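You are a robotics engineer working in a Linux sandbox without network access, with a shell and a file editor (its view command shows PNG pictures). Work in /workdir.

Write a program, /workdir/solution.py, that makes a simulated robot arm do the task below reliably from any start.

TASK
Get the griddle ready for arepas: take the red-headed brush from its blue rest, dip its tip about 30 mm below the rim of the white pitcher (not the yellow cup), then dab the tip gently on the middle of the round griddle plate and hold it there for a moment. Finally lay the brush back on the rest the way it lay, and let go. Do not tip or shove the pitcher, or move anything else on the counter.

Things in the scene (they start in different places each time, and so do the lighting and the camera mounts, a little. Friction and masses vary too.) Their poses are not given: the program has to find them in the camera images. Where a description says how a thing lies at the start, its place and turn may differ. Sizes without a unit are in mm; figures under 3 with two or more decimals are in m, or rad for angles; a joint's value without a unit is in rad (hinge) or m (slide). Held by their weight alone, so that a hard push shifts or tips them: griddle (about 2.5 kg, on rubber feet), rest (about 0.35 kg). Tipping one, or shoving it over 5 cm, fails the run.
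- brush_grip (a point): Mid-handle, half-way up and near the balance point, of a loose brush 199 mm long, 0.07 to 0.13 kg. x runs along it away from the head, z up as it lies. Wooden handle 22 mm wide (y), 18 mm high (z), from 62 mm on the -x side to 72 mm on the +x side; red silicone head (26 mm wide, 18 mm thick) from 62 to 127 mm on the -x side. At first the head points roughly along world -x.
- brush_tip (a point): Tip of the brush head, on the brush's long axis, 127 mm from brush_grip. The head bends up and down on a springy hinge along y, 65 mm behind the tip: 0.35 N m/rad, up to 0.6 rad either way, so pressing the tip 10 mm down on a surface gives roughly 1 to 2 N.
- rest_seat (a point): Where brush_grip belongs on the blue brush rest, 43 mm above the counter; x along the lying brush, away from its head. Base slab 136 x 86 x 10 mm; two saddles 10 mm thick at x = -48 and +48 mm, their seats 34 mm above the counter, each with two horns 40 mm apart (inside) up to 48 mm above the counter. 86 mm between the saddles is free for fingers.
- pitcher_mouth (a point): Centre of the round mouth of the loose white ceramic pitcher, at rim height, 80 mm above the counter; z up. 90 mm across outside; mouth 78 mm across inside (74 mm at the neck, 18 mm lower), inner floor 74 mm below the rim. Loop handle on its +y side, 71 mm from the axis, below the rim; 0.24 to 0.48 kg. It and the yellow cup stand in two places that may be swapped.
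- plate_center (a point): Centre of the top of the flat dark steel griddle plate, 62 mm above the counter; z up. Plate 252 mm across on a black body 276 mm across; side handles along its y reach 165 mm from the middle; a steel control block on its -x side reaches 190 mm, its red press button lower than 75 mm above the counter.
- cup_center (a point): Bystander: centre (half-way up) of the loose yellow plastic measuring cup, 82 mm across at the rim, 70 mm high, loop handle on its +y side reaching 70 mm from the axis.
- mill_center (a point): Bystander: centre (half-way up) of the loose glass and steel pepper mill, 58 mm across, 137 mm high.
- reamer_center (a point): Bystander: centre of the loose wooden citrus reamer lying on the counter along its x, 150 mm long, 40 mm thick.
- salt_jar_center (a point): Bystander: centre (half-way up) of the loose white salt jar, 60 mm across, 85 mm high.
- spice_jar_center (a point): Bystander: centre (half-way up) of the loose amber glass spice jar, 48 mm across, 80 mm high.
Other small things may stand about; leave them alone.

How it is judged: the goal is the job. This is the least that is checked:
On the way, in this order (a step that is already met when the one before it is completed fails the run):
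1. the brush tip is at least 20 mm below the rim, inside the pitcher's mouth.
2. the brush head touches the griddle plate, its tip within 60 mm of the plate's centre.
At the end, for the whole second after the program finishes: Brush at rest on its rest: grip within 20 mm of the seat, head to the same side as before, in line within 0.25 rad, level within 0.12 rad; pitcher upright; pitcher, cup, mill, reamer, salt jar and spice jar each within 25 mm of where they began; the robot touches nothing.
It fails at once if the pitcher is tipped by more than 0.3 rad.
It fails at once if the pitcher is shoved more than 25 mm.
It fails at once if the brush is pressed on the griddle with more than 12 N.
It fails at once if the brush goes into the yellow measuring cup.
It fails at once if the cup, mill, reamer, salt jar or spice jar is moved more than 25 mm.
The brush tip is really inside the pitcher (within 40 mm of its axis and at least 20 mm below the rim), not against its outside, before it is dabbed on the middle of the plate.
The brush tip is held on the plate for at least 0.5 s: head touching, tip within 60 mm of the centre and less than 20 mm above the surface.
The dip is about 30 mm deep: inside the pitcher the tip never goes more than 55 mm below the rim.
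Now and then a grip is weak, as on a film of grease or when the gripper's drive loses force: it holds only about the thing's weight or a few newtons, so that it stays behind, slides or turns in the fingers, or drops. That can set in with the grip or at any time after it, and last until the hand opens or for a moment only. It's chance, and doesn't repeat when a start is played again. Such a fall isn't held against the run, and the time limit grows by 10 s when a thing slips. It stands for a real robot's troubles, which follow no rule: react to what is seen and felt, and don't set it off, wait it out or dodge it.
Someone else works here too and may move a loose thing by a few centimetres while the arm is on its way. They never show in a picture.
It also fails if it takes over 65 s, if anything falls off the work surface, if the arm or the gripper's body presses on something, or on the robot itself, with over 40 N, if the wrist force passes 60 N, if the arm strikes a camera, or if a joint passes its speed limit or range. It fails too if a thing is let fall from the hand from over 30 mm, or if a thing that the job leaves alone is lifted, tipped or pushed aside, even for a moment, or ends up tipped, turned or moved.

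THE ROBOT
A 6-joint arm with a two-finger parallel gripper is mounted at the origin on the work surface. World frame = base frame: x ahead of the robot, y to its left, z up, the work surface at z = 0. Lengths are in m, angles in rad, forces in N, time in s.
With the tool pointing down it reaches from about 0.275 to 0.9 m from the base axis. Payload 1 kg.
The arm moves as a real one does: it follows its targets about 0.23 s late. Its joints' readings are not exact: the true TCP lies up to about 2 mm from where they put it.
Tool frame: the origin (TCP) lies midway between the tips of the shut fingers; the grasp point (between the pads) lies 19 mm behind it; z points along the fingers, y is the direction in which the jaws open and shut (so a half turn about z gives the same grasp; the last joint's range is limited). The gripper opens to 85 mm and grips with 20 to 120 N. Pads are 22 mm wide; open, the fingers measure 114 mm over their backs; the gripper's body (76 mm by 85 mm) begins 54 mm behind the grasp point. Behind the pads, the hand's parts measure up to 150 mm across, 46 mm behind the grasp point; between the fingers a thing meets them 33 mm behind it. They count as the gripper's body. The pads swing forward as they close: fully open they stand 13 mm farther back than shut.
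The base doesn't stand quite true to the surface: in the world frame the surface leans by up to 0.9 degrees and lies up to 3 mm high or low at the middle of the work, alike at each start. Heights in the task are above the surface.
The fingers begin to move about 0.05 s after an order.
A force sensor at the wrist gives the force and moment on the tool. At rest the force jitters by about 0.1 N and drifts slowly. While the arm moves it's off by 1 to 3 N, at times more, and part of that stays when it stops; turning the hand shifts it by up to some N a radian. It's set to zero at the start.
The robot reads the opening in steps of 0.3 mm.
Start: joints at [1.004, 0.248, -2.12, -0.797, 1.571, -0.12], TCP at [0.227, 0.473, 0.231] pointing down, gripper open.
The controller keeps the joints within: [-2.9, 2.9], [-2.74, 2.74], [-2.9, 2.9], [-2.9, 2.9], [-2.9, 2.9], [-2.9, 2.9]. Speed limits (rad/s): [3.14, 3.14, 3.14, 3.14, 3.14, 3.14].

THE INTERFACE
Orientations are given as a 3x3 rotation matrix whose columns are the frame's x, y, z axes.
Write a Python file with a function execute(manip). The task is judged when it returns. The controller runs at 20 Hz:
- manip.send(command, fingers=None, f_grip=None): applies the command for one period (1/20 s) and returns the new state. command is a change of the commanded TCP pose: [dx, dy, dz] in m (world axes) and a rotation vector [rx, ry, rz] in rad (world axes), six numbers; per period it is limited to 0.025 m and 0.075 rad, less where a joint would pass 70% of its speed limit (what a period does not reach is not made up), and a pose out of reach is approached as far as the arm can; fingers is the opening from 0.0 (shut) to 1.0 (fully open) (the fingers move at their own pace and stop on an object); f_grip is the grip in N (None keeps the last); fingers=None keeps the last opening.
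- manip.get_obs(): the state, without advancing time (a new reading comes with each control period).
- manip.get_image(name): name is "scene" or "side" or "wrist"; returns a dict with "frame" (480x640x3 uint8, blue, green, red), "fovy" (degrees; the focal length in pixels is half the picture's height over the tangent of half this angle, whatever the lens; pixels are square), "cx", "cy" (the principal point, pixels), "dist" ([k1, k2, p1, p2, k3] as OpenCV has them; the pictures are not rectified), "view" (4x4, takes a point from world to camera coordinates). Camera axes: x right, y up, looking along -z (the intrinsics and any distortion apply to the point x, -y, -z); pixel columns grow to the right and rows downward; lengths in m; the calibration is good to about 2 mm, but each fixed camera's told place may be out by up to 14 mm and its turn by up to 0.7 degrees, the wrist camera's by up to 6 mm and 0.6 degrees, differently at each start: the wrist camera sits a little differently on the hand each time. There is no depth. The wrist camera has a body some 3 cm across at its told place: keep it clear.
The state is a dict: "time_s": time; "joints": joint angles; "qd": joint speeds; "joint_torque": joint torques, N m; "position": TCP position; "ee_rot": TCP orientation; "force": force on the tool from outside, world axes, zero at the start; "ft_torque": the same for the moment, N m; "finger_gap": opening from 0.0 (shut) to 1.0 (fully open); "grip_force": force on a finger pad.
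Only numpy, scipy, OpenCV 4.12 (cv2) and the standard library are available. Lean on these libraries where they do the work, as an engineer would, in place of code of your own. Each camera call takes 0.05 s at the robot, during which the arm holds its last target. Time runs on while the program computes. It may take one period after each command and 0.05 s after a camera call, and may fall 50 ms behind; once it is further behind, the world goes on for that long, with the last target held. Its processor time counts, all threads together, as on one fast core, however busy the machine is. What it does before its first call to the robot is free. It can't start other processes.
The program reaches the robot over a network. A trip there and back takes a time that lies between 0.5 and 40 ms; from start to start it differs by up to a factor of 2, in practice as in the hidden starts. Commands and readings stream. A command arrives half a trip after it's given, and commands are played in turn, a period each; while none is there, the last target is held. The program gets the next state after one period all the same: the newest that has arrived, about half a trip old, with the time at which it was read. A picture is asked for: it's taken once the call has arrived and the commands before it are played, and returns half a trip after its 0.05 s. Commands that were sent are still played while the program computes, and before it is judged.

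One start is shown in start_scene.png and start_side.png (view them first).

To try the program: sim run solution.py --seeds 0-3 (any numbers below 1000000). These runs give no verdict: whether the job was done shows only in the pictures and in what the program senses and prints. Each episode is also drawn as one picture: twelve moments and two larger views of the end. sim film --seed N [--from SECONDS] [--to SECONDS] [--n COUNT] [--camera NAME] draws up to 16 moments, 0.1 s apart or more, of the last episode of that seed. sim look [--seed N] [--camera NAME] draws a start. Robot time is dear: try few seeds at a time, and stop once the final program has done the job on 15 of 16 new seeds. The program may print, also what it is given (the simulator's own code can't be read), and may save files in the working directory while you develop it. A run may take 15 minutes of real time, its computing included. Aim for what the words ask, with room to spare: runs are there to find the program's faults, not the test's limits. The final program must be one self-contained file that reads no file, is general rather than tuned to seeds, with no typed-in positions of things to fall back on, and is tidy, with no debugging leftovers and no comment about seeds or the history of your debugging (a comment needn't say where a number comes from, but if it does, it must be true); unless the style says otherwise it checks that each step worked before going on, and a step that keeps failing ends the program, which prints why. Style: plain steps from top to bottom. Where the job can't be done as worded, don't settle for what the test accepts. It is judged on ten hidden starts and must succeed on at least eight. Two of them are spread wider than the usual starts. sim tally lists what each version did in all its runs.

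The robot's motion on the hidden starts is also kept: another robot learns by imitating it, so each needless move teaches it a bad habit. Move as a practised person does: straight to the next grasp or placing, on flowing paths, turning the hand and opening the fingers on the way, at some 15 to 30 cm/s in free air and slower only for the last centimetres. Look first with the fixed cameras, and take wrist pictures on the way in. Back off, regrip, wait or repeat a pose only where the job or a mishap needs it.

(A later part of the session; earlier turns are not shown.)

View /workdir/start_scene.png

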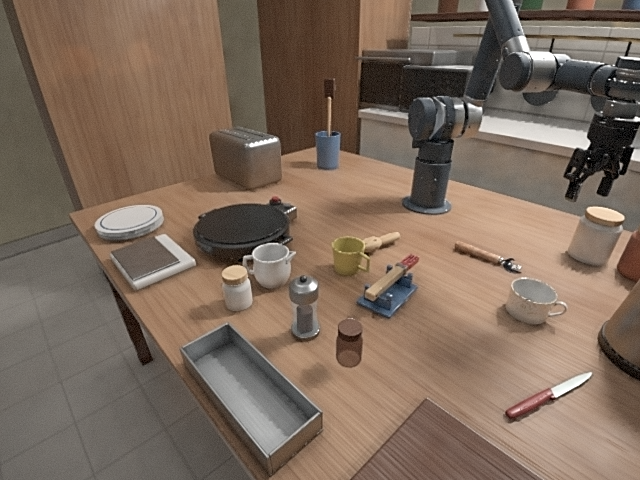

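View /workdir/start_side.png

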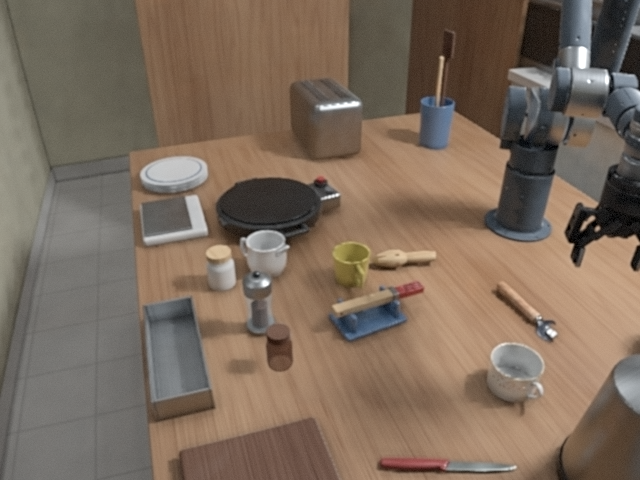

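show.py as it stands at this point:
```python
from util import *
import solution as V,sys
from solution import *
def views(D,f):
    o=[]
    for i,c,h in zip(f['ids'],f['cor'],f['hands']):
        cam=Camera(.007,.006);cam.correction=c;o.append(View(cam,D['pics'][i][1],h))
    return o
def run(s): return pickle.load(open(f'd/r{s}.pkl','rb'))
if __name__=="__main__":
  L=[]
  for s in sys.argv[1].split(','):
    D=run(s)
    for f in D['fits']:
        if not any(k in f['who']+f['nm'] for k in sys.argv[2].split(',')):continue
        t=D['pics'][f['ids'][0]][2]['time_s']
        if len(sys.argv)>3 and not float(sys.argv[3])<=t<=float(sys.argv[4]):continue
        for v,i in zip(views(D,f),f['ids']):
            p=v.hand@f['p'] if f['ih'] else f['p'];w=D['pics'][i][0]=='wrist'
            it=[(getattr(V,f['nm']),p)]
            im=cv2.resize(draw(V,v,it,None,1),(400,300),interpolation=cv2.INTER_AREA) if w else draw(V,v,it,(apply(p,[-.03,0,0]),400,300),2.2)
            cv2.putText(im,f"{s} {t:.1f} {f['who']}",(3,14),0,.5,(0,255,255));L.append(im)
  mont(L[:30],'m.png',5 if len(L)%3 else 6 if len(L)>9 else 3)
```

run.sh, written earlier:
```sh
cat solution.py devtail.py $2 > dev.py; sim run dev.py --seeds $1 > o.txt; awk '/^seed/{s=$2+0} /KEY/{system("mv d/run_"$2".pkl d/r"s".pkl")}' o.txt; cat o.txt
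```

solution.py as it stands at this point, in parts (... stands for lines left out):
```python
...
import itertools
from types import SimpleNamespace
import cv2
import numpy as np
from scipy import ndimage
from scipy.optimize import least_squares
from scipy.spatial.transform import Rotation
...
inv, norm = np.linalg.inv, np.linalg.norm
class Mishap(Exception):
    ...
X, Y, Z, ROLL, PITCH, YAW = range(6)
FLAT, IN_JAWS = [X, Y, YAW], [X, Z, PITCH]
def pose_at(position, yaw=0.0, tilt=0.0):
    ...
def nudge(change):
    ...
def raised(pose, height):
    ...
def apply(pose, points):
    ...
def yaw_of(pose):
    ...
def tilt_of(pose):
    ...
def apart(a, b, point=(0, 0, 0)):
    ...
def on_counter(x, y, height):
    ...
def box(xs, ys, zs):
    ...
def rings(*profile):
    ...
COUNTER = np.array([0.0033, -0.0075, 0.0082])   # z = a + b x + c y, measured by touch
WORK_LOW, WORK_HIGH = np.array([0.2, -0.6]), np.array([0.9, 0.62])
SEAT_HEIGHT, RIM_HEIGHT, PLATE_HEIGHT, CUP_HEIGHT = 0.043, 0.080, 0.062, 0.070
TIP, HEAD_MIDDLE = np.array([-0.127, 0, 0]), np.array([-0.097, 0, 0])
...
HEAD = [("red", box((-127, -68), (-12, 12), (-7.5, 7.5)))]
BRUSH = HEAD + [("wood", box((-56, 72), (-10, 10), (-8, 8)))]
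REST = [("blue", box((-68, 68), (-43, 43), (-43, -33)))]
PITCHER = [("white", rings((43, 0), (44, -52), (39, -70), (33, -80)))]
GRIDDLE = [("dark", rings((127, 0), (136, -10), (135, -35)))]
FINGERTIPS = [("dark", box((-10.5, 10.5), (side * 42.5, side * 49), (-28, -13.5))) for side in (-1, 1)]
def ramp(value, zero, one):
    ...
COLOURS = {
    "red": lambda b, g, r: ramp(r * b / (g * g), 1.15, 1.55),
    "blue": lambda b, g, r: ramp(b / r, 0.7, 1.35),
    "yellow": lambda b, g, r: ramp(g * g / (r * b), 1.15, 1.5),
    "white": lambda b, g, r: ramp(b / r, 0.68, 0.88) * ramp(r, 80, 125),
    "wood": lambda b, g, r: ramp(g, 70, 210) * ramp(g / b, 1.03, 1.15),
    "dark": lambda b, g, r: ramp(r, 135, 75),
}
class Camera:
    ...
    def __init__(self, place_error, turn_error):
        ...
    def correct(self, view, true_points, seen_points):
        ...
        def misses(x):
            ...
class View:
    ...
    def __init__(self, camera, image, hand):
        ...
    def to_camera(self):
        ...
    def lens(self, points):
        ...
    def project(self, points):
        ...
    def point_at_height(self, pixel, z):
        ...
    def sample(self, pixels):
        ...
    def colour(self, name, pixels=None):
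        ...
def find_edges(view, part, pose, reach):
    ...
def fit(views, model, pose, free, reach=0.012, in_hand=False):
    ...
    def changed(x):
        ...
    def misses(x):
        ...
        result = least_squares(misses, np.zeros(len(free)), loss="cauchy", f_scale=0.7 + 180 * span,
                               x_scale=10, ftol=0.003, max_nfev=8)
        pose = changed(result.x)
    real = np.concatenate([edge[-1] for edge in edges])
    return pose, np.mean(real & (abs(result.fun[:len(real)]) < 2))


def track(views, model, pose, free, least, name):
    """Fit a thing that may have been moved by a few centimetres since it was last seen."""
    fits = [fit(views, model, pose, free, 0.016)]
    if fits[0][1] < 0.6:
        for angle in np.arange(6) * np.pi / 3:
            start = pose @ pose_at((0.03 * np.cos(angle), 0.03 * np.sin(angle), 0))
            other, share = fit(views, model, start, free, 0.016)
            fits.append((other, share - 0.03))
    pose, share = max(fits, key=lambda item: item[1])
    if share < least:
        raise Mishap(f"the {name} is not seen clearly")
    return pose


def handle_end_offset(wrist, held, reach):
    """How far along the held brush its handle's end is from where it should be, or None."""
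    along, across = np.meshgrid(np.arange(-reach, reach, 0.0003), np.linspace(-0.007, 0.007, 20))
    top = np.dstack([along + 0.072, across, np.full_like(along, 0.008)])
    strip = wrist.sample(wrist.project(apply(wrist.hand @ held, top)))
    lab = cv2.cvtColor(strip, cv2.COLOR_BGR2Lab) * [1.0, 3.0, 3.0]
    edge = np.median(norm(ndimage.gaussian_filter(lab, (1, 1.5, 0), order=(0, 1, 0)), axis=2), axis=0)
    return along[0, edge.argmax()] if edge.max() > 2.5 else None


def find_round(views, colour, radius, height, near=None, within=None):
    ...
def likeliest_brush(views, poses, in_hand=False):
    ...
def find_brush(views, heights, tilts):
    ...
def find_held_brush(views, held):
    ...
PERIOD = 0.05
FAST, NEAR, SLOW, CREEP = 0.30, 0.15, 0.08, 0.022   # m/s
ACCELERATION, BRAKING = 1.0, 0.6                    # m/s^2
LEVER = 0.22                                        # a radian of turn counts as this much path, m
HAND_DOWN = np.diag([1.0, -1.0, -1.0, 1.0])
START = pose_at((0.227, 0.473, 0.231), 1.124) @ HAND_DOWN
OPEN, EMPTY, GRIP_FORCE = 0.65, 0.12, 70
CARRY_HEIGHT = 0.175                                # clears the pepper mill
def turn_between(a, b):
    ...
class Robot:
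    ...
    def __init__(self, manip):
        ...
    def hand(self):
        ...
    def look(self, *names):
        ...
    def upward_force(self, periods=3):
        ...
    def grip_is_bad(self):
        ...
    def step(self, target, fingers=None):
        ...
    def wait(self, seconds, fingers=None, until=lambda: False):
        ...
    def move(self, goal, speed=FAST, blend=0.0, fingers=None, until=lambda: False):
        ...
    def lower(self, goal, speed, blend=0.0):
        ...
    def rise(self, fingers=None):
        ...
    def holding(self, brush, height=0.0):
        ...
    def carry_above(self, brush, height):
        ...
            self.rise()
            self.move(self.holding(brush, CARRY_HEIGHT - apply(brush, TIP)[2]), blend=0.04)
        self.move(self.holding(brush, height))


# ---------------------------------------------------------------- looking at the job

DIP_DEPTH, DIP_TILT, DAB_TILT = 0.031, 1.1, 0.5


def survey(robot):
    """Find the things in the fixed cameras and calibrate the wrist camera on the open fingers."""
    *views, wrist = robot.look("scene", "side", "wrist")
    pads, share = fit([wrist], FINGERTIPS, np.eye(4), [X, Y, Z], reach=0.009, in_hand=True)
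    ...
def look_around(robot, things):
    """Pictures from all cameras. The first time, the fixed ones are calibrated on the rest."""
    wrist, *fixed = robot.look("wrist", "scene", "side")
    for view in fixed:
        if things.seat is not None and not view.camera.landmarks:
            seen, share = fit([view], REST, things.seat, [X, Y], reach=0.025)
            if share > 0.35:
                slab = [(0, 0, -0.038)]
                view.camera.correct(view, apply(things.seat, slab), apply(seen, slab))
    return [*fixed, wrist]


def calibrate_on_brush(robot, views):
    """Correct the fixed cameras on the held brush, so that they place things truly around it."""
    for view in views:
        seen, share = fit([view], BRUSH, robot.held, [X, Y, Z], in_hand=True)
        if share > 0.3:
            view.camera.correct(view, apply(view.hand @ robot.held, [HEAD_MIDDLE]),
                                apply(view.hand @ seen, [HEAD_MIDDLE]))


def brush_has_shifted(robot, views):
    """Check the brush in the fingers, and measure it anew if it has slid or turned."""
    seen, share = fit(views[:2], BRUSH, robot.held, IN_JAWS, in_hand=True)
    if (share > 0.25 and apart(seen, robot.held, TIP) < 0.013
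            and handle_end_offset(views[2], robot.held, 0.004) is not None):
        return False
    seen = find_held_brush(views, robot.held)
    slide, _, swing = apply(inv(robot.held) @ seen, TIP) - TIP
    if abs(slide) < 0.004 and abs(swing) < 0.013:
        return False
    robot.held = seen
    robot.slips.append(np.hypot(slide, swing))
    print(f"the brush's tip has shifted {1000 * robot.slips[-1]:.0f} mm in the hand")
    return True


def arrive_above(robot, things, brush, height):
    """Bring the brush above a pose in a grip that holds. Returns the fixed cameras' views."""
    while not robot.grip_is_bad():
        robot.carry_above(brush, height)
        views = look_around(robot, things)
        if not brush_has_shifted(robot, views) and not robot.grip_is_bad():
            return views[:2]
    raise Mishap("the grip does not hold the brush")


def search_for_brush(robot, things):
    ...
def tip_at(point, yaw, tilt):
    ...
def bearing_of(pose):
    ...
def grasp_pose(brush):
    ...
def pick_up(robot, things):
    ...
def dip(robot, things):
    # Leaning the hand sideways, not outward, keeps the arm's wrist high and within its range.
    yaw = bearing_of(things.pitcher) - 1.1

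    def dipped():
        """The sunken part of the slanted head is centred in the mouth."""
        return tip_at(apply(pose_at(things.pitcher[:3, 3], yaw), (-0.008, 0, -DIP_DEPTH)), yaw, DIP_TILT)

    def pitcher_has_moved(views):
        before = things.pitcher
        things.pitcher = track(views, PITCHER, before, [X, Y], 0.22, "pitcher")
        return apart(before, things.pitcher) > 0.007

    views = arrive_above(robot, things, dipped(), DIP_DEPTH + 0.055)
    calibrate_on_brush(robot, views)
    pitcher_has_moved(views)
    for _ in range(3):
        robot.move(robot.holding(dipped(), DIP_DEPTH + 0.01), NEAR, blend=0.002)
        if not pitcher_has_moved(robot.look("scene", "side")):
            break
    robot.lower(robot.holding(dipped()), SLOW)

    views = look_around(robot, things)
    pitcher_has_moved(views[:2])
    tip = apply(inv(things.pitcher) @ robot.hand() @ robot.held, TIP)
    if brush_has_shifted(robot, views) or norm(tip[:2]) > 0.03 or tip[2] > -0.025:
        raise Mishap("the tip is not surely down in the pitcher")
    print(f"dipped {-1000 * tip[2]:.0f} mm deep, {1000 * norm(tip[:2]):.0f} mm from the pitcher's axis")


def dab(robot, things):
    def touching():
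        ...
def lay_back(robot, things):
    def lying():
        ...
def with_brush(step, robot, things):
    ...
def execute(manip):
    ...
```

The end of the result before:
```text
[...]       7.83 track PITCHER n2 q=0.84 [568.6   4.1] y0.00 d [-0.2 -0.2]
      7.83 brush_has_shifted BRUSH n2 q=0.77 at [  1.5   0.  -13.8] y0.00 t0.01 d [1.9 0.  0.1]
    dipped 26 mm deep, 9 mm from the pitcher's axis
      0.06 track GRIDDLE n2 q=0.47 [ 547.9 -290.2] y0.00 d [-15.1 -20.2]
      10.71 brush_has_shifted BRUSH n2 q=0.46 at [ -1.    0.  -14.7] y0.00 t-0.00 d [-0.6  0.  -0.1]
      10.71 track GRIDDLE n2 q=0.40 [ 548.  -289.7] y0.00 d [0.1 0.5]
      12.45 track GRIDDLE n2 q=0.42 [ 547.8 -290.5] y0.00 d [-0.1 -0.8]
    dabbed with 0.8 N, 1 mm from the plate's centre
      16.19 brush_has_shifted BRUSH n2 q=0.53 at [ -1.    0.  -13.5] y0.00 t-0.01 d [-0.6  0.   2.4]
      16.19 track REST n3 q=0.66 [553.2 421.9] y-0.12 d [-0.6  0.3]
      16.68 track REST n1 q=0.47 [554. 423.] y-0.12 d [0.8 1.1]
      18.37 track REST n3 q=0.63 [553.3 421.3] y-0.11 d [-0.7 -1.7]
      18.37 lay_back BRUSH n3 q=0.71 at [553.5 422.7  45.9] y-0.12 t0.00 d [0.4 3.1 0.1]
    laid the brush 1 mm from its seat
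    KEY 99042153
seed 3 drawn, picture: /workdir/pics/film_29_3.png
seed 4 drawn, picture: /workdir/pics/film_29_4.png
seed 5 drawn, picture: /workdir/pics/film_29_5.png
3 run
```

```bash
cd /workdir; python3 - <<'E'
s=open('solution.py').read()
s=s.replace("fit([view], BRUSH, robot.held, [X, Y, Z], in_hand=True)","fit([view], BRUSH, robot.held, [X, Z], in_hand=True)")
a=s.index("def brush_has_shifted");b=s.index("    robot.held = seen\n")
s=s[:a]+'''def brush_has_shifted(robot, views):
    """Check the brush in the fingers, and measure it anew if it has slid or turned."""
    def in_line(seen):
        change = inv(robot.held) @ seen
        return abs(tilt_of(change)) < 0.06 and abs(change[2, 3]) < 0.014

    seen, share = fit(views[:2], BRUSH, robot.held, IN_JAWS, in_hand=True)
    end_in_place = handle_end_offset(views[2], robot.held, 0.004) is not None
    if share > 0.3 and in_line(seen) and end_in_place and apart(seen, robot.held) < 0.016:
        return False
    seen = find_held_brush(views, robot.held)
    if in_line(seen) and abs((inv(robot.held) @ seen)[0, 3]) < 0.005:
        return False
    robot.slips.append(apart(seen, robot.held, TIP))
'''+s[b:].replace("    robot.slips.append(np.hypot(slide, swing))\n","")
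open('solution.py','w').write(s)
E
cat > t6.py <<'E'
from show import *
import io,contextlib
rng=np.random.default_rng(0)
for s in sys.argv[1].split(','):
    D=run(s);true=None
    for f in D['fits']:
        t=D['pics'][f['ids'][0]][2]['time_s']
        if f['who']=='track' and t>2.5 and 't' in sys.argv[2]:
            vs=views(D,f);e=[]
            for k in range(10):
                a=k*.628;d=rng.uniform(.018,.04);p=f['p']@pose_at((d*np.cos(a),d*np.sin(a),0),rng.uniform(-.15,.15)*(f['nm']=='REST'))
                try:e.append(apart(track(vs,getattr(V,f['nm']),p,FLAT if f['nm']=='REST' else [X,Y],.15,''),f['p']))
                except Mishap:e.append(-.001)
            print(s,round(t,1),f['nm'],len(vs),(np.array(e)*1000).round().astype(int))
        if f['who']=='brush_has_shifted' and 'b' in sys.argv[2]:
            true=f['p0'];vs=views(D,f);i=f['ids'][0]-1;cam=Camera(1,1);cam.correction=D['fits'][1]['cor'][0]
            w0=D['pics'][2][1]['view']@D['fits'][0]['hands'][0]
            vs.append(View(cam,D['pics'][i][1],inv(D['pics'][i][1]['view'])@w0));e=[]
            for x,z,p in((0,0,0),(.008,0,0),(-.008,0,0),(.02,0,0),(-.02,0,0),(.04,0,0),(0,0,.1),(0,0,-.1),(0,0,.3),(.01,.005,-.5),(-.02,0,.6)):
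                r=SimpleNamespace(held=true@pose_at((x,0,z),0,p),slips=[])
                with contextlib.redirect_stdout(io.StringIO()):sh=brush_has_shifted(r,vs)
                e.append(f"{'*' if sh else ' '}{apart(r.held,true,TIP)*1000:3.0f}")
            print(s,round(t,1),'held',*e,round(f['q'],2),handle_end_offset(vs[2],true,.004))
E
OMP_NUM_THREADS=1 python3 t6.py 3,4,5 tb; sim film --seed 4 --from 2 --to 17 --n 16 --camera side
```

```bash
cd /workdir; cp $(ls -t pics/part_* | head -1) m.png
```

View /workdir/m.png

```text
3 2.7 REST 1 [ 0  0  0  0 17 17  0  0  0  0]
3 3.2 REST 1 [ 0  0  0  0  0 20  0  0  0  0]
3 6.5 held    0    8 *  3 *  3 *  3 *  3 *  3 *  3 *  3 *  3 *  3 0.38 0.0022999999999999982
3 6.5 PITCHER 2 [0 0 0 0 0 1 0 0 0 0]
3 7.2 PITCHER 2 [0 0 0 0 0 1 0 0 1 0]
3 7.9 PITCHER 2 [1 0 0 1 0 4 0 0 0 0]
3 7.9 held    0    8 *  3 *  3 *  3 *  3 *  3 *  3 *  3 *  3 *  3 0.67 0.0019999999999999983
3 10.9 held    0 *  4 *  5 *  5 *  5 *  5 *  5 *  5 *  5 *  5 *  5 0.61 0.0016999999999999984
3 10.9 GRIDDLE 2 [15 15 15 13 14 12 13 12 12 30]
3 13.1 GRIDDLE 2 [ 0 23 15 14 14  0  0  0  1  0]
3 16.4 held    0 *  3 *  3 *  3 *  3 *  3 *  3 *  3 *  3 *  3 *  3 0.76 0.0013999999999999985
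3 16.4 REST 3 [3 0 0 0 0 0 0 0 0 0]
3 16.9 REST 1 [0 0 0 0 0 0 0 0 0 0]
3 18.6 REST 3 [0 0 0 0 0 0 0 0 0 0]
4 2.6 REST 1 [3 5 0 0 0 0 0 0 5 0]
4 6.1 held    0 *  8 *  8 *  8 *  8 *  8 *  8 *  7 *  8 *  8 *  8 0.61 0.002899999999999998
4 6.1 PITCHER 2 [1 0 0 0 2 0 0 0 0 1]
4 6.8 PITCHER 2 [0 0 0 1 0 0 0 0 2 1]
4 7.5 PITCHER 2 [1 0 0 1 1 1 0 0 8 0]
4 7.5 held    0    8 *  4 *  4 *  4 *  4 *  4 *  4 *  4 *  4 *  4 0.7 0.002899999999999998
4 10.3 held    0    8 *  2 *  3 *  3 *  2 *  2 *  2 *  2 *  2 *  2 0.55 0.002899999999999998
4 10.3 GRIDDLE 2 [0 2 1 0 1 4 1 3 0 3]
4 12.1 GRIDDLE 2 [0 2 3 0 0 0 0 0 2 0]
4 14.9 held    0 *  5 *  5 *  5 *  5 *  5 *  5 *  5 *  5 *  5 *  5 0.46 0.002599999999999998
4 14.9 REST 3 [1 1 0 0 0 0 0 0 0 0]
4 15.5 REST 1 [0 0 0 0 0 0 0 0 0 0]
4 17.2 REST 3 [1 0 1 0 0 2 0 0 0 0]
5 2.6 REST 1 [0 0 0 0 0 0 0 0 0 0]
5 6.4 held    0 *  6 *  5 *  5 *  5 *  5 *  6 *  5 *  5 *  5 *  5 0.45 0.0007999999999999986
5 6.4 PITCHER 2 [0 0 0 0 0 1 0 0 0 1]
5 7.1 PITCHER 2 [0 0 0 0 0 0 0 0 0 0]
5 7.8 PITCHER 2 [1 1 0 0 0 1 0 0 0 0]
5 7.8 held    0 *  1 *  1 *  1 *  1 *  1 *  1 *  1 *  1 *  1 *  1 0.77 0.0007999999999999986
5 10.7 held    0 *  1 *  1 *  1 *  1 *  1 *  1 *  1 *  1 *  7 *  1 0.46 0.0007999999999999986
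5 10.7 GRIDDLE 2 [3 1 0 0 3 1 2 1 2 1]
5 12.4 GRIDDLE 2 [0 6 1 4 1 1 2 2 7 1]
5 16.2 held    0    8 *  2   20 *  2 *  2 *  2 *  2 *  3 *  2 *  2 0.52 0.0007999999999999986
5 16.2 REST 3 [0 0 0 0 1 1 1 0 1 0]
5 16.7 REST 1 [13 12  0  0  0  0  0 13  0 13]
5 18.4 REST 3 [0 0 0 0 0 0 0 0 0 0]
picture: /workdir/pics/part_1_4.png
```

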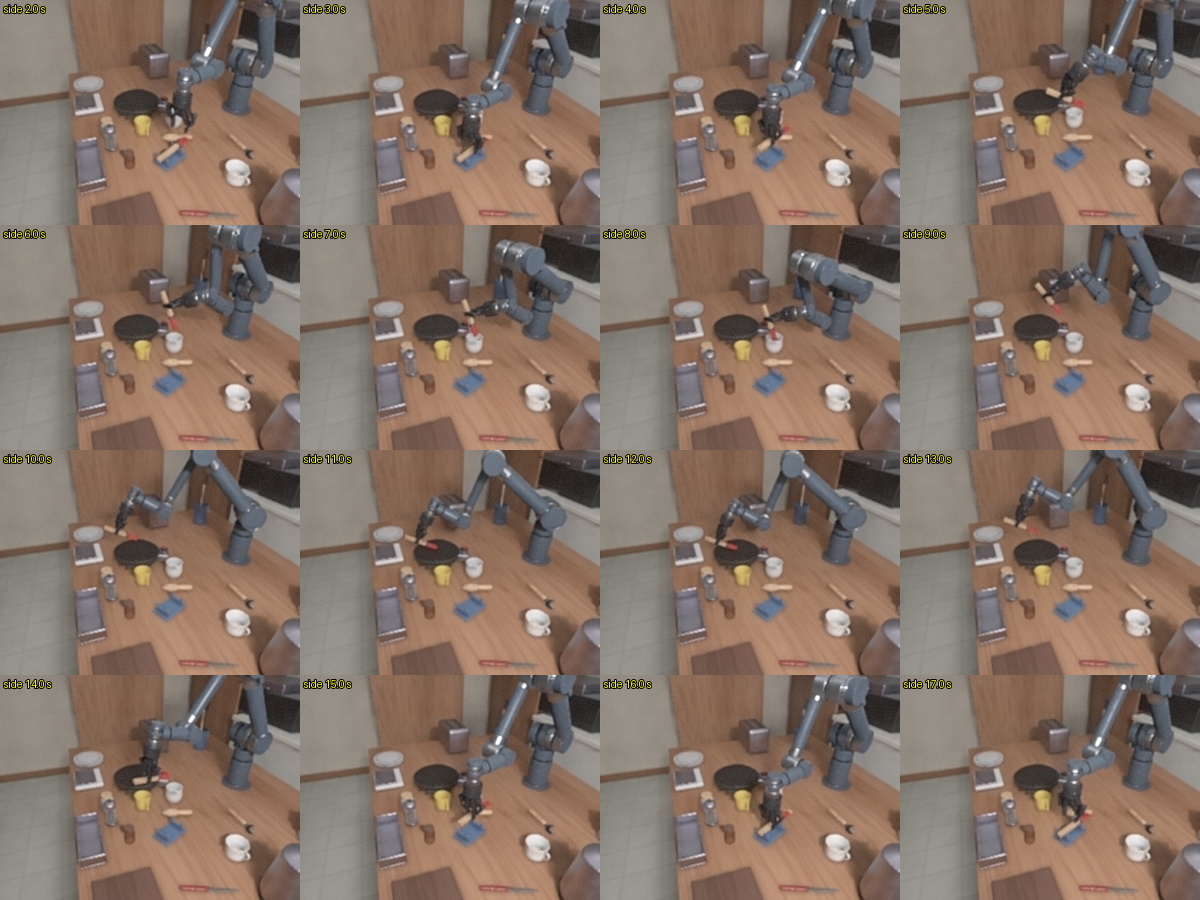

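```bash
cd /workdir; cat > ik.py <<'E'
from show import *
d1,a2,a3,d4,d5,d6=.2957,.4142,.3346,.0629,.1859,.2268
def ik(T):
    z=T[:3,2];w=T[:3,3]-z*d6;rr=np.hypot(*w[:2]);q1=np.arctan2(w[1],w[0])-np.arcsin(d4/rr);r=np.sqrt(rr*rr-d4*d4)
    er=np.array([np.cos(q1),np.sin(q1),0]);el=np.array([-er[1],er[0],0])
    t4=np.pi/2-np.arctan2(z@er,-z[2]);q5=np.pi/2+np.arcsin(z@el)
    r4=r-d5*np.sin(t4);z4=w[2]-d5*np.cos(t4);L=np.hypot(r4,z4-d1);ph=np.arctan2(r4,z4-d1)
    t2=ph-np.arccos((a2*a2+L*L-a3*a3)/(2*a2*L));t3=ph+np.arccos((a3*a3+L*L-a2*a2)/(2*a3*L))
    return np.array([q1,t2,t2-t3,t4-t3,q5,r4,z4])
held=pose_at((0,0,-.015))@HAND_DOWN
if __name__=="__main__":
  for s in (3,4):print(np.array([l[0]['joints'] for l in run(s)['log']]).min(0))
  for r in(.30,.34,.38,.42,.5,.6,.72,.8):
    for y in(-1.1,-1.3,-1.5):print('dip',r,y,ik(tip_at((r,0,.049),y,1.1)@inv(held)).round(2))
  for r in(.36,.42,.5,.7,.8):
    for y in(0,.5):print('dab',r,y,ik(tip_at((r,0,.06),y,.5)@inv(held)).round(2),ik(tip_at((r,0,.18),y,.5)@inv(held)).round(2))
E
python3 ik.py
```

```text
[-0.6248  0.2533 -2.5931 -2.6438  0.5513 -0.3608]
[-0.4058  0.2531 -2.5514 -2.6388  0.5562 -0.3611]
dip 0.3 -1.1 [ 0.21  1.63 -2.79 -3.31  0.53  0.09  0.18]
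dip 0.3 -1.3 [ 0.23  1.35 -2.92 -2.79  0.47  0.1   0.24]
dip 0.3 -1.5 [ 0.22  0.65 -2.85 -1.63  0.49  0.13  0.31]
dip 0.34 -1.1 [ 0.19  1.42 -2.69 -3.04  0.54  0.13  0.17]
dip 0.34 -1.3 [ 0.2   1.13 -2.79 -2.49  0.48  0.14  0.23]
dip 0.34 -1.5 [ 0.2   0.63 -2.74 -1.55  0.49  0.17  0.3 ]
dip 0.38 -1.1 [ 0.16  1.28 -2.58 -2.83  0.56  0.18  0.16]
dip 0.38 -1.3 [ 0.18  1.03 -2.67 -2.3   0.48  0.18  0.23]
dip 0.38 -1.5 [ 0.18  0.64 -2.62 -1.48  0.48  0.21  0.3 ]
dip 0.42 -1.1 [ 0.15  1.19 -2.48 -2.66  0.56  0.22  0.16]
dip 0.42 -1.3 [ 0.16  0.97 -2.55 -2.16  0.48  0.22  0.22]
dip 0.42 -1.5 [ 0.16  0.65 -2.51 -1.42  0.48  0.24  0.29]
dip 0.5 -1.1 [ 0.12  1.11 -2.26 -2.38  0.58  0.3   0.15]
dip 0.5 -1.3 [ 0.13  0.93 -2.31 -1.93  0.49  0.3   0.21]
dip 0.5 -1.5 [ 0.14  0.7  -2.28 -1.28  0.48  0.32  0.28]
dip 0.6 -1.1 [ 0.1   1.1  -1.95 -2.1   0.59  0.4   0.15]
dip 0.6 -1.3 [ 0.11  0.96 -2.   -1.7   0.5   0.4   0.2 ]
dip 0.6 -1.5 [ 0.11  0.79 -1.98 -1.12  0.47  0.42  0.27]
dip 0.72 -1.1 [ 0.08  1.18 -1.54 -1.79  0.6   0.52  0.15]
dip 0.72 -1.3 [ 0.09  1.07 -1.59 -1.43  0.5   0.52  0.2 ]
dip 0.72 -1.5 [ 0.09  0.95 -1.56 -0.89  0.47  0.53  0.27]
dip 0.8 -1.1 [ 0.07  1.28 -1.21 -1.57  0.61  0.6   0.15]
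dip 0.8 -1.3 [ 0.08  1.19 -1.26 -1.23  0.5   0.6   0.19]
dip 0.8 -1.5 [ 0.09  1.08 -1.23 -0.71  0.47  0.61  0.26]
dab 0.36 0 [-0.17  1.   -2.6  -2.52  1.65  0.2   0.22] [-0.17  0.43 -2.63 -1.98  1.65  0.2   0.34]
dab 0.36 0.5 [-0.16  0.96 -2.64 -2.43  1.87  0.19  0.23] [-0.16  0.36 -2.64 -1.83  1.87  0.19  0.35]
dab 0.42 0 [-0.15  0.92 -2.43 -2.27  1.64  0.26  0.22] [-0.15  0.47 -2.45 -1.84  1.64  0.26  0.34]
dab 0.42 0.5 [-0.14  0.88 -2.46 -2.18  1.86  0.25  0.23] [-0.14  0.41 -2.46 -1.72  1.86  0.25  0.35]
dab 0.5 0 [-0.12  0.9  -2.19 -2.02  1.63  0.34  0.22] [-0.12  0.55 -2.21 -1.68  1.63  0.34  0.34]
dab 0.5 0.5 [-0.11  0.86 -2.22 -1.93  1.85  0.34  0.23] [-0.11  0.51 -2.22 -1.58  1.85  0.34  0.35]
dab 0.7 0 [-0.09  1.06 -1.5  -1.49  1.61  0.54  0.22] [-0.09  0.83 -1.52 -1.28  1.61  0.54  0.34]
dab 0.7 0.5 [-0.08  1.03 -1.54 -1.42  1.84  0.54  0.23] [-0.08  0.8  -1.54 -1.2   1.84  0.54  0.35]
dab 0.8 0 [-0.08  1.23 -1.05 -1.21  1.61  0.64  0.22] [-0.08  1.03 -1.07 -1.03  1.61  0.64  0.34]
dab 0.8 0.5 [-0.07  1.19 -1.09 -1.15  1.83  0.64  0.23] [-0.07  1.   -1.1  -0.96  1.83  0.64  0.35]
```

```bash
cd /workdir; python3 - <<'E'
s=open('solution.py').read()
s=s.replace('def track(','''def fit_across(view, model, pose, reach):
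    """Shift and turn a model across the line of sight. Returns the change, and the share found."""
    facing = inv(view.to_camera())
    facing[:3, 3] = apply(pose, model[0][1].mean(0))
    parts = [(colour, apply(inv(facing) @ pose, corners)) for colour, corners in model]
    seen, share = fit([view], parts, facing, FLAT, reach)
    return SimpleNamespace(view=view, expected=facing[:3, 3], seen=seen[:3, 3],
                           turn=yaw_of(inv(facing) @ seen), share=share)


def track(''',1)
a=s.index("            seen, share = fit([view], REST, things.seat");b=s.index("    robot.slips.append(")
s=s[:a]+'''            rest = fit_across(view, REST, things.seat, 0.025)
            if rest.share > 0.35:
                view.camera.correct(view, [rest.expected], [rest.seen])
    return [*fixed, wrist]


def brush_has_shifted(robot, views):
    """Check the brush in the fingers, and measure it anew if it has slid or turned.

    A brush that is in place corrects the fixed cameras, so they place things truly around it.
    """
    sights = [fit_across(view, BRUSH, view.hand @ robot.held, 0.016) for view in views[:2]]
    sights = [sight for sight in sights if sight.share > 0.4]
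    if (sights and handle_end_offset(views[2], robot.held, 0.004) is not None
            and all(abs(sight.turn) < 0.05 and norm(sight.seen - sight.expected) < 0.018 for sight in sights)):
        for sight in sights:
            sight.view.camera.correct(sight.view, [sight.expected], [sight.seen])
        return False
    seen = find_held_brush(views, robot.held)
    change = inv(robot.held) @ seen
    if abs(change[0, 3]) < 0.005 and abs(change[2, 3]) < 0.012 and abs(tilt_of(change)) < 0.06:
        return False
'''+s[b:]
s=s.replace("    calibrate_on_brush(robot, views)\n    pitcher_has_moved(views)\n","    pitcher_has_moved(views)\n")
s=s.replace("along + 0.072","along + 0.073")
s=s.replace('''    # Leaning the hand sideways, not outward, keeps the arm's wrist high and within its range.
    yaw = bearing_of(things.pitcher) - 1.1
''','''    # The nearer the pitcher is to the base, the more sideways the hand leans: pointing it
    # outward there would fold the arm's wrist down to the counter and to its limit.
    yaw = bearing_of(things.pitcher) - np.interp(norm(things.pitcher[:2, 3]), (0.33, 0.42, 0.55), (1.75, 1.35, 1.1))
''').replace("0.031, 1.1, 0.5","0.032, 1.05, 0.5")
s=s.replace("    robot.lower(robot.holding(dipped()), SLOW)\n","    robot.lower(robot.holding(dipped()), SLOW)\n    robot.wait(0.15)\n")
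open('solution.py','w').write(s)
d=open('devtail.py').read()
d=d.replace("    pt=TIP if","    if who=='fit_across':print(f\"  {_D['pics'][ids[0]][2]['time_s']:.2f} across{len(model)} q={r[1]:.2f}\",((inv(pose)@r[0])[:2,3]*1000).round(1),round(yaw_of(inv(pose)@r[0]),3));return r\n    pt=TIP if")
open('devtail.py','w').write(d)
E
python3 -c "
from ik import *
for r in (.3,.33,.36,.39,.42,.47,.55,.7):
  y=-np.interp(r,(0.33, 0.42, 0.55), (1.75, 1.35, 1.1));print(r,ik(tip_at((r,0,.049),y,1.05)@inv(held)).round(2),ik(tip_at((r,0,.175),y,1.05)@inv(held)).round(2))"
bash run.sh 12 >/dev/null; cat o.txt; bash run.sh 15 >/dev/null; cat o.txt; bash run.sh 6 >/dev/null; cat o.txt
```

```text
0.3 [ 0.17  0.31 -2.68 -0.88  0.62  0.18  0.36] [ 0.17 -0.19 -2.47 -0.17  0.62  0.18  0.49]
0.33 [ 0.16  0.35 -2.6  -0.86  0.61  0.2   0.36] [ 0.16 -0.11 -2.41 -0.22  0.61  0.2   0.48]
0.36 [ 0.15  0.5  -2.63 -1.22  0.55  0.2   0.33] [ 0.15 -0.02 -2.47 -0.55  0.55  0.2   0.45]
0.39 [ 0.15  0.7  -2.62 -1.64  0.52  0.21  0.28] [ 0.15  0.13 -2.53 -0.98  0.52  0.21  0.41]
0.42 [ 0.14  0.89 -2.56 -2.02  0.53  0.22  0.24] [ 0.14  0.33 -2.55 -1.46  0.53  0.22  0.36]
0.47 [ 0.12  0.97 -2.4  -2.13  0.55  0.27  0.2 ] [ 0.12  0.51 -2.44 -1.7   0.55  0.27  0.33]
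0.55 [ 0.09  1.06 -2.12 -2.19  0.64  0.35  0.16] [ 0.09  0.7  -2.2  -1.9   0.64  0.35  0.29]
0.7 [ 0.07  1.13 -1.63 -1.79  0.65  0.5   0.16] [ 0.07  0.86 -1.7  -1.59  0.65  0.5   0.29]
seed 12: ran (19.02 s, 0.55 s of it while the program computed)
  peaks (forces smoothed over 0.04 s; joint_speed as a share of its limit): {'wrist_N': 3.86, 'joint_speed': 0.45}
  printed:
      0.18 survey FINGERTIPS n1 q=0.64 at [ 0.2  0.5 -5.4] y0.00 t0.00 d [ 0.2  0.5 -5.4]
      2.17 pick_up BRUSH n1 q=0.85 at [571.1 361.   45. ] y-0.02 t0.00 d [4.3 0.3 0. ]
      2.17 track REST n1 q=0.85 [566.1 363.3] y-0.04 d [-5.   2.2]
      2.68 track REST n1 q=0.73 [566.1 362.6] y-0.03 d [-0.  -0.7]
      5.71 across1 q=0.65 [3.1 4.7] -0.038
      5.77 across1 q=0.68 [-1.8 -1.2] -0.02
      5.71 across2 q=0.68 [-0.5  9.2] 0.008
      5.77 across2 q=0.70 [-3.2  2.9] -0.004
      5.71 track PITCHER n2 q=0.88 [391.6 194.9] y0.00 d [-6.8 -4.3]
      6.38 track PITCHER n2 q=0.85 [392.1 195.3] y0.00 d [0.6 0.3]
      7.36 track PITCHER n2 q=0.79 [391.7 195.1] y0.00 d [-0.4 -0.2]
      7.36 across2 q=0.64 [-1.9  2. ] 0.004
      7.42 across2 q=0.52 [-0.8 -0.2] -0.01
    dipped 31 mm deep, 8 mm from the pitcher's axis
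      0.06 track GRIDDLE n2 q=0.38 [ 527.5 -131.5] y0.00 d [-19. -43.]
      10.25 across2 q=0.45 [-1.2 -3.2] 0.028
      10.32 across2 q=0.42 [-0.5  2.6] -0.005
      10.25 track GRIDDLE n2 q=0.36 [ 523.7 -137.9] y0.00 d [-3.8 -6.4]
      12.42 track GRIDDLE n2 q=0.35 [ 523.4 -139.1] y0.00 d [-0.3 -1.2]
    dabbed with 1.4 N, 2 mm from the plate's centre
      15.47 across2 q=0.48 [1.1 1.7] 0.012
      15.54 across2 q=0.57 [ 6.1 -0.8] 0.003
      15.47 track REST n3 q=0.75 [566.5 363. ] y-0.04 d [ 0.4 -0.3]
      15.95 track REST n1 q=0.68 [566.2 363.7] y-0.04 d [-0.3  0.7]
      17.57 track REST n3 q=0.72 [566.7 362.1] y-0.03 d [ 0.5 -1.6]
      17.57 lay_back BRUSH n3 q=0.75 at [563.7 363.8  45.1] y-0.04 t0.01 d [-3.   3.5 -1.2]
    laid the brush 3 mm from its seat
    KEY 103616567
seed 12 drawn, picture: /workdir/pics/film_30_12.png
1 run
seed 15: ran (18.84 s, 1.02 s of it while the program computed)
  peaks (forces smoothed over 0.04 s; joint_speed as a share of its limit): {'wrist_N': 5.21, 'joint_speed': 0.33}
  printed:
      0.17 survey FINGERTIPS n1 q=0.68 at [ 0.6 -4.7 -5.3] y0.00 t0.00 d [ 0.6 -4.7 -5.3]
      2.46 pick_up BRUSH n1 q=0.83 at [560.3 166.   43.6] y-0.13 t0.00 d [ 4.3 -2.   0. ]
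      2.46 track REST n1 q=0.78 [558.  165.9] y-0.12 d [-2.3 -0.1]
      2.98 track REST n1 q=0.52 [557.7 164.2] y-0.12 d [-0.3 -1.8]
      6.25 across1 q=0.53 [6.3 3.7] -0.015
      6.31 across1 q=0.65 [4.9 5.9] -0.009
      6.25 across2 q=0.42 [2.2 8.2] -0.01
      6.31 across2 q=0.53 [-2.5  3.8] 0.016
      6.25 track PITCHER n2 q=0.72 [662.7  52. ] y0.00 d [ -2.9 -18.2]
      6.97 track PITCHER n2 q=0.60 [663.6  52.3] y0.00 d [0.9 0.3]
      7.91 track PITCHER n2 q=0.50 [661.3  51.2] y0.00 d [-2.3 -1.1]
      7.91 across2 q=0.60 [-2.6  0.3] 0.009
      7.97 across2 q=0.52 [ 3.3 -0.6] -0.009
    dipped 30 mm deep, 9 mm from the pitcher's axis
      0.06 track GRIDDLE n2 q=0.35 [ 525.3 -115.3] y0.00 d [ -4.7 -43.3]
      10.50 across2 q=0.51 [7.5 0.7] 0.013
      10.56 across2 q=0.51 [2.3 4.7] 0.052
      10.50 <genexpr> BRUSH n3 q=0.34 at [ -2.1   0.  -17.8] y0.00 t-0.00 d [-1.5  0.  -2.5]
      10.50 <genexpr> BRUSH n3 q=0.35 at [ -2.6  -0.  -17.7] y0.00 t-0.00 d [  4.7  -0.  -14.9]
      10.50 track GRIDDLE n2 q=0.33 [ 523.1 -118. ] y0.00 d [-2.2 -2.7]
      12.61 track GRIDDLE n2 q=0.30 [ 523.2 -117.7] y0.00 d [0.2 0.3]
    dabbed with 1.4 N, 0 mm from the plate's centre
      15.05 across2 q=0.59 [ 1.2 -1.9] 0.014
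      15.11 across2 q=0.52 [ 4.3 -1.9] 0.001
      15.05 track REST n3 q=0.35 [557.5 167. ] y-0.11 d [-0.4  1.1]
      15.64 track REST n1 q=0.52 [557.9 167.4] y-0.12 d [0.3 0.4]
      17.32 track REST n3 q=0.53 [557.5 165.2] y-0.10 d [-0.4 -2.2]
      17.32 lay_back BRUSH n3 q=0.66 at [554.3 168.1  44.1] y-0.12 t0.02 d [-2.9  5.4 -1.7]
    laid the brush 4 mm from its seat
    KEY 101765661
seed 15 drawn, picture: /workdir/pics/film_31_15.png
1 run
seed 6: ran (25.82 s, 1.0 s of it while the program computed)
  peaks (forces smoothed over 0.04 s; joint_speed as a share of its limit): {'wrist_N': 3.4, 'joint_speed': 0.44}
  printed:
      0.17 survey FINGERTIPS n1 q=0.64 at [-2.7  2.9 -5. ] y0.00 t0.00 d [-2.7  2.9 -5. ]
      2.26 pick_up BRUSH n1 q=0.84 at [539.5 412.8  45.8] y-0.44 t0.00 d [ 4.3 -2.2  0. ]
      2.26 track REST n1 q=0.83 [537.3 410.9] y-0.45 d [-2.2 -1.9]
      2.77 track REST n1 q=0.65 [537.  410.5] y-0.44 d [-0.4 -0.5]
    dip: the brush slipped out of the fingers
      5.45 across1 q=0.52 [ 1.3 -0.9] -0.013
      5.51 across1 q=0.55 [6.7 6.7] 0.006
      5.45 search_for_brush BRUSH n3 q=0.79 at [538.3 416.6  42.3] y-0.43 t0.01 d [-2.  -4.  -3.3]
      7.03 pick_up BRUSH n1 q=0.88 at [537.7 416.5  42.4] y-0.44 t0.01 d [ 4.7 -2.6  0.1]
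      7.03 track REST n1 q=0.87 [537.3 411. ] y-0.45 d [-0.4 -5.5]
      7.54 track REST n1 q=0.63 [536.7 410.7] y-0.44 d [-0.5 -0.3]
      11.52 across2 q=0.42 [-4.6  0.3] 0.044
      11.57 across2 q=0.60 [-0.1 -4. ] 0.032
      11.52 track PITCHER n2 q=0.59 [708.2 -12. ] y0.00 d [ 2.5 -8.4]
      12.16 track PITCHER n2 q=0.56 [711.8 -10.1] y0.00 d [3.5 1.9]
      13.19 track PITCHER n2 q=0.52 [708.5 -11.3] y0.00 d [-3.2 -1.2]
      13.19 across2 q=0.44 [-0.8  3.7] -0.009
      13.26 across2 q=0.46 [-0.3  0.1] -0.001
    dipped 31 mm deep, 8 mm from the pitcher's axis
      0.06 track GRIDDLE n2 q=0.46 [ 422.  -213.4] y0.00 d [-9.  -9.4]
      16.07 across2 q=0.64 [0.1 1.7] 0.016
      16.12 across2 q=0.54 [-0.1 -2.5] -0.01
      16.07 track GRIDDLE n2 q=0.35 [ 422.7 -215.4] y0.00 d [ 0.7 -2.1]
      18.46 track GRIDDLE n2 q=0.39 [ 421.7 -214.7] y0.00 d [-1.   0.7]
    dabbed with 1.3 N, 1 mm from the plate's centre
      22.10 across2 q=0.38 [-2.8 -0.6] 0.046
      22.16 across2 q=0.58 [-1.4 -1.3] 0.047
      22.10 track REST n3 q=0.59 [537.6 411.7] y-0.45 d [0.3 0.7]
      22.69 track REST n1 q=0.45 [537.9 411.6] y-0.46 d [ 0.3 -0.1]
      24.37 track REST n3 q=0.62 [536.9 411.3] y-0.45 d [-1.  -0.3]
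      24.37 lay_back BRUSH n3 q=0.83 at [538.3 412.1  41.5] y-0.46 t0.01 d [ 2.   2.  -5.9]
    laid the brush 4 mm from its seat
    KEY 94983014
seed 6 drawn, picture: /workdir/pics/film_32_6.png
1 run
```

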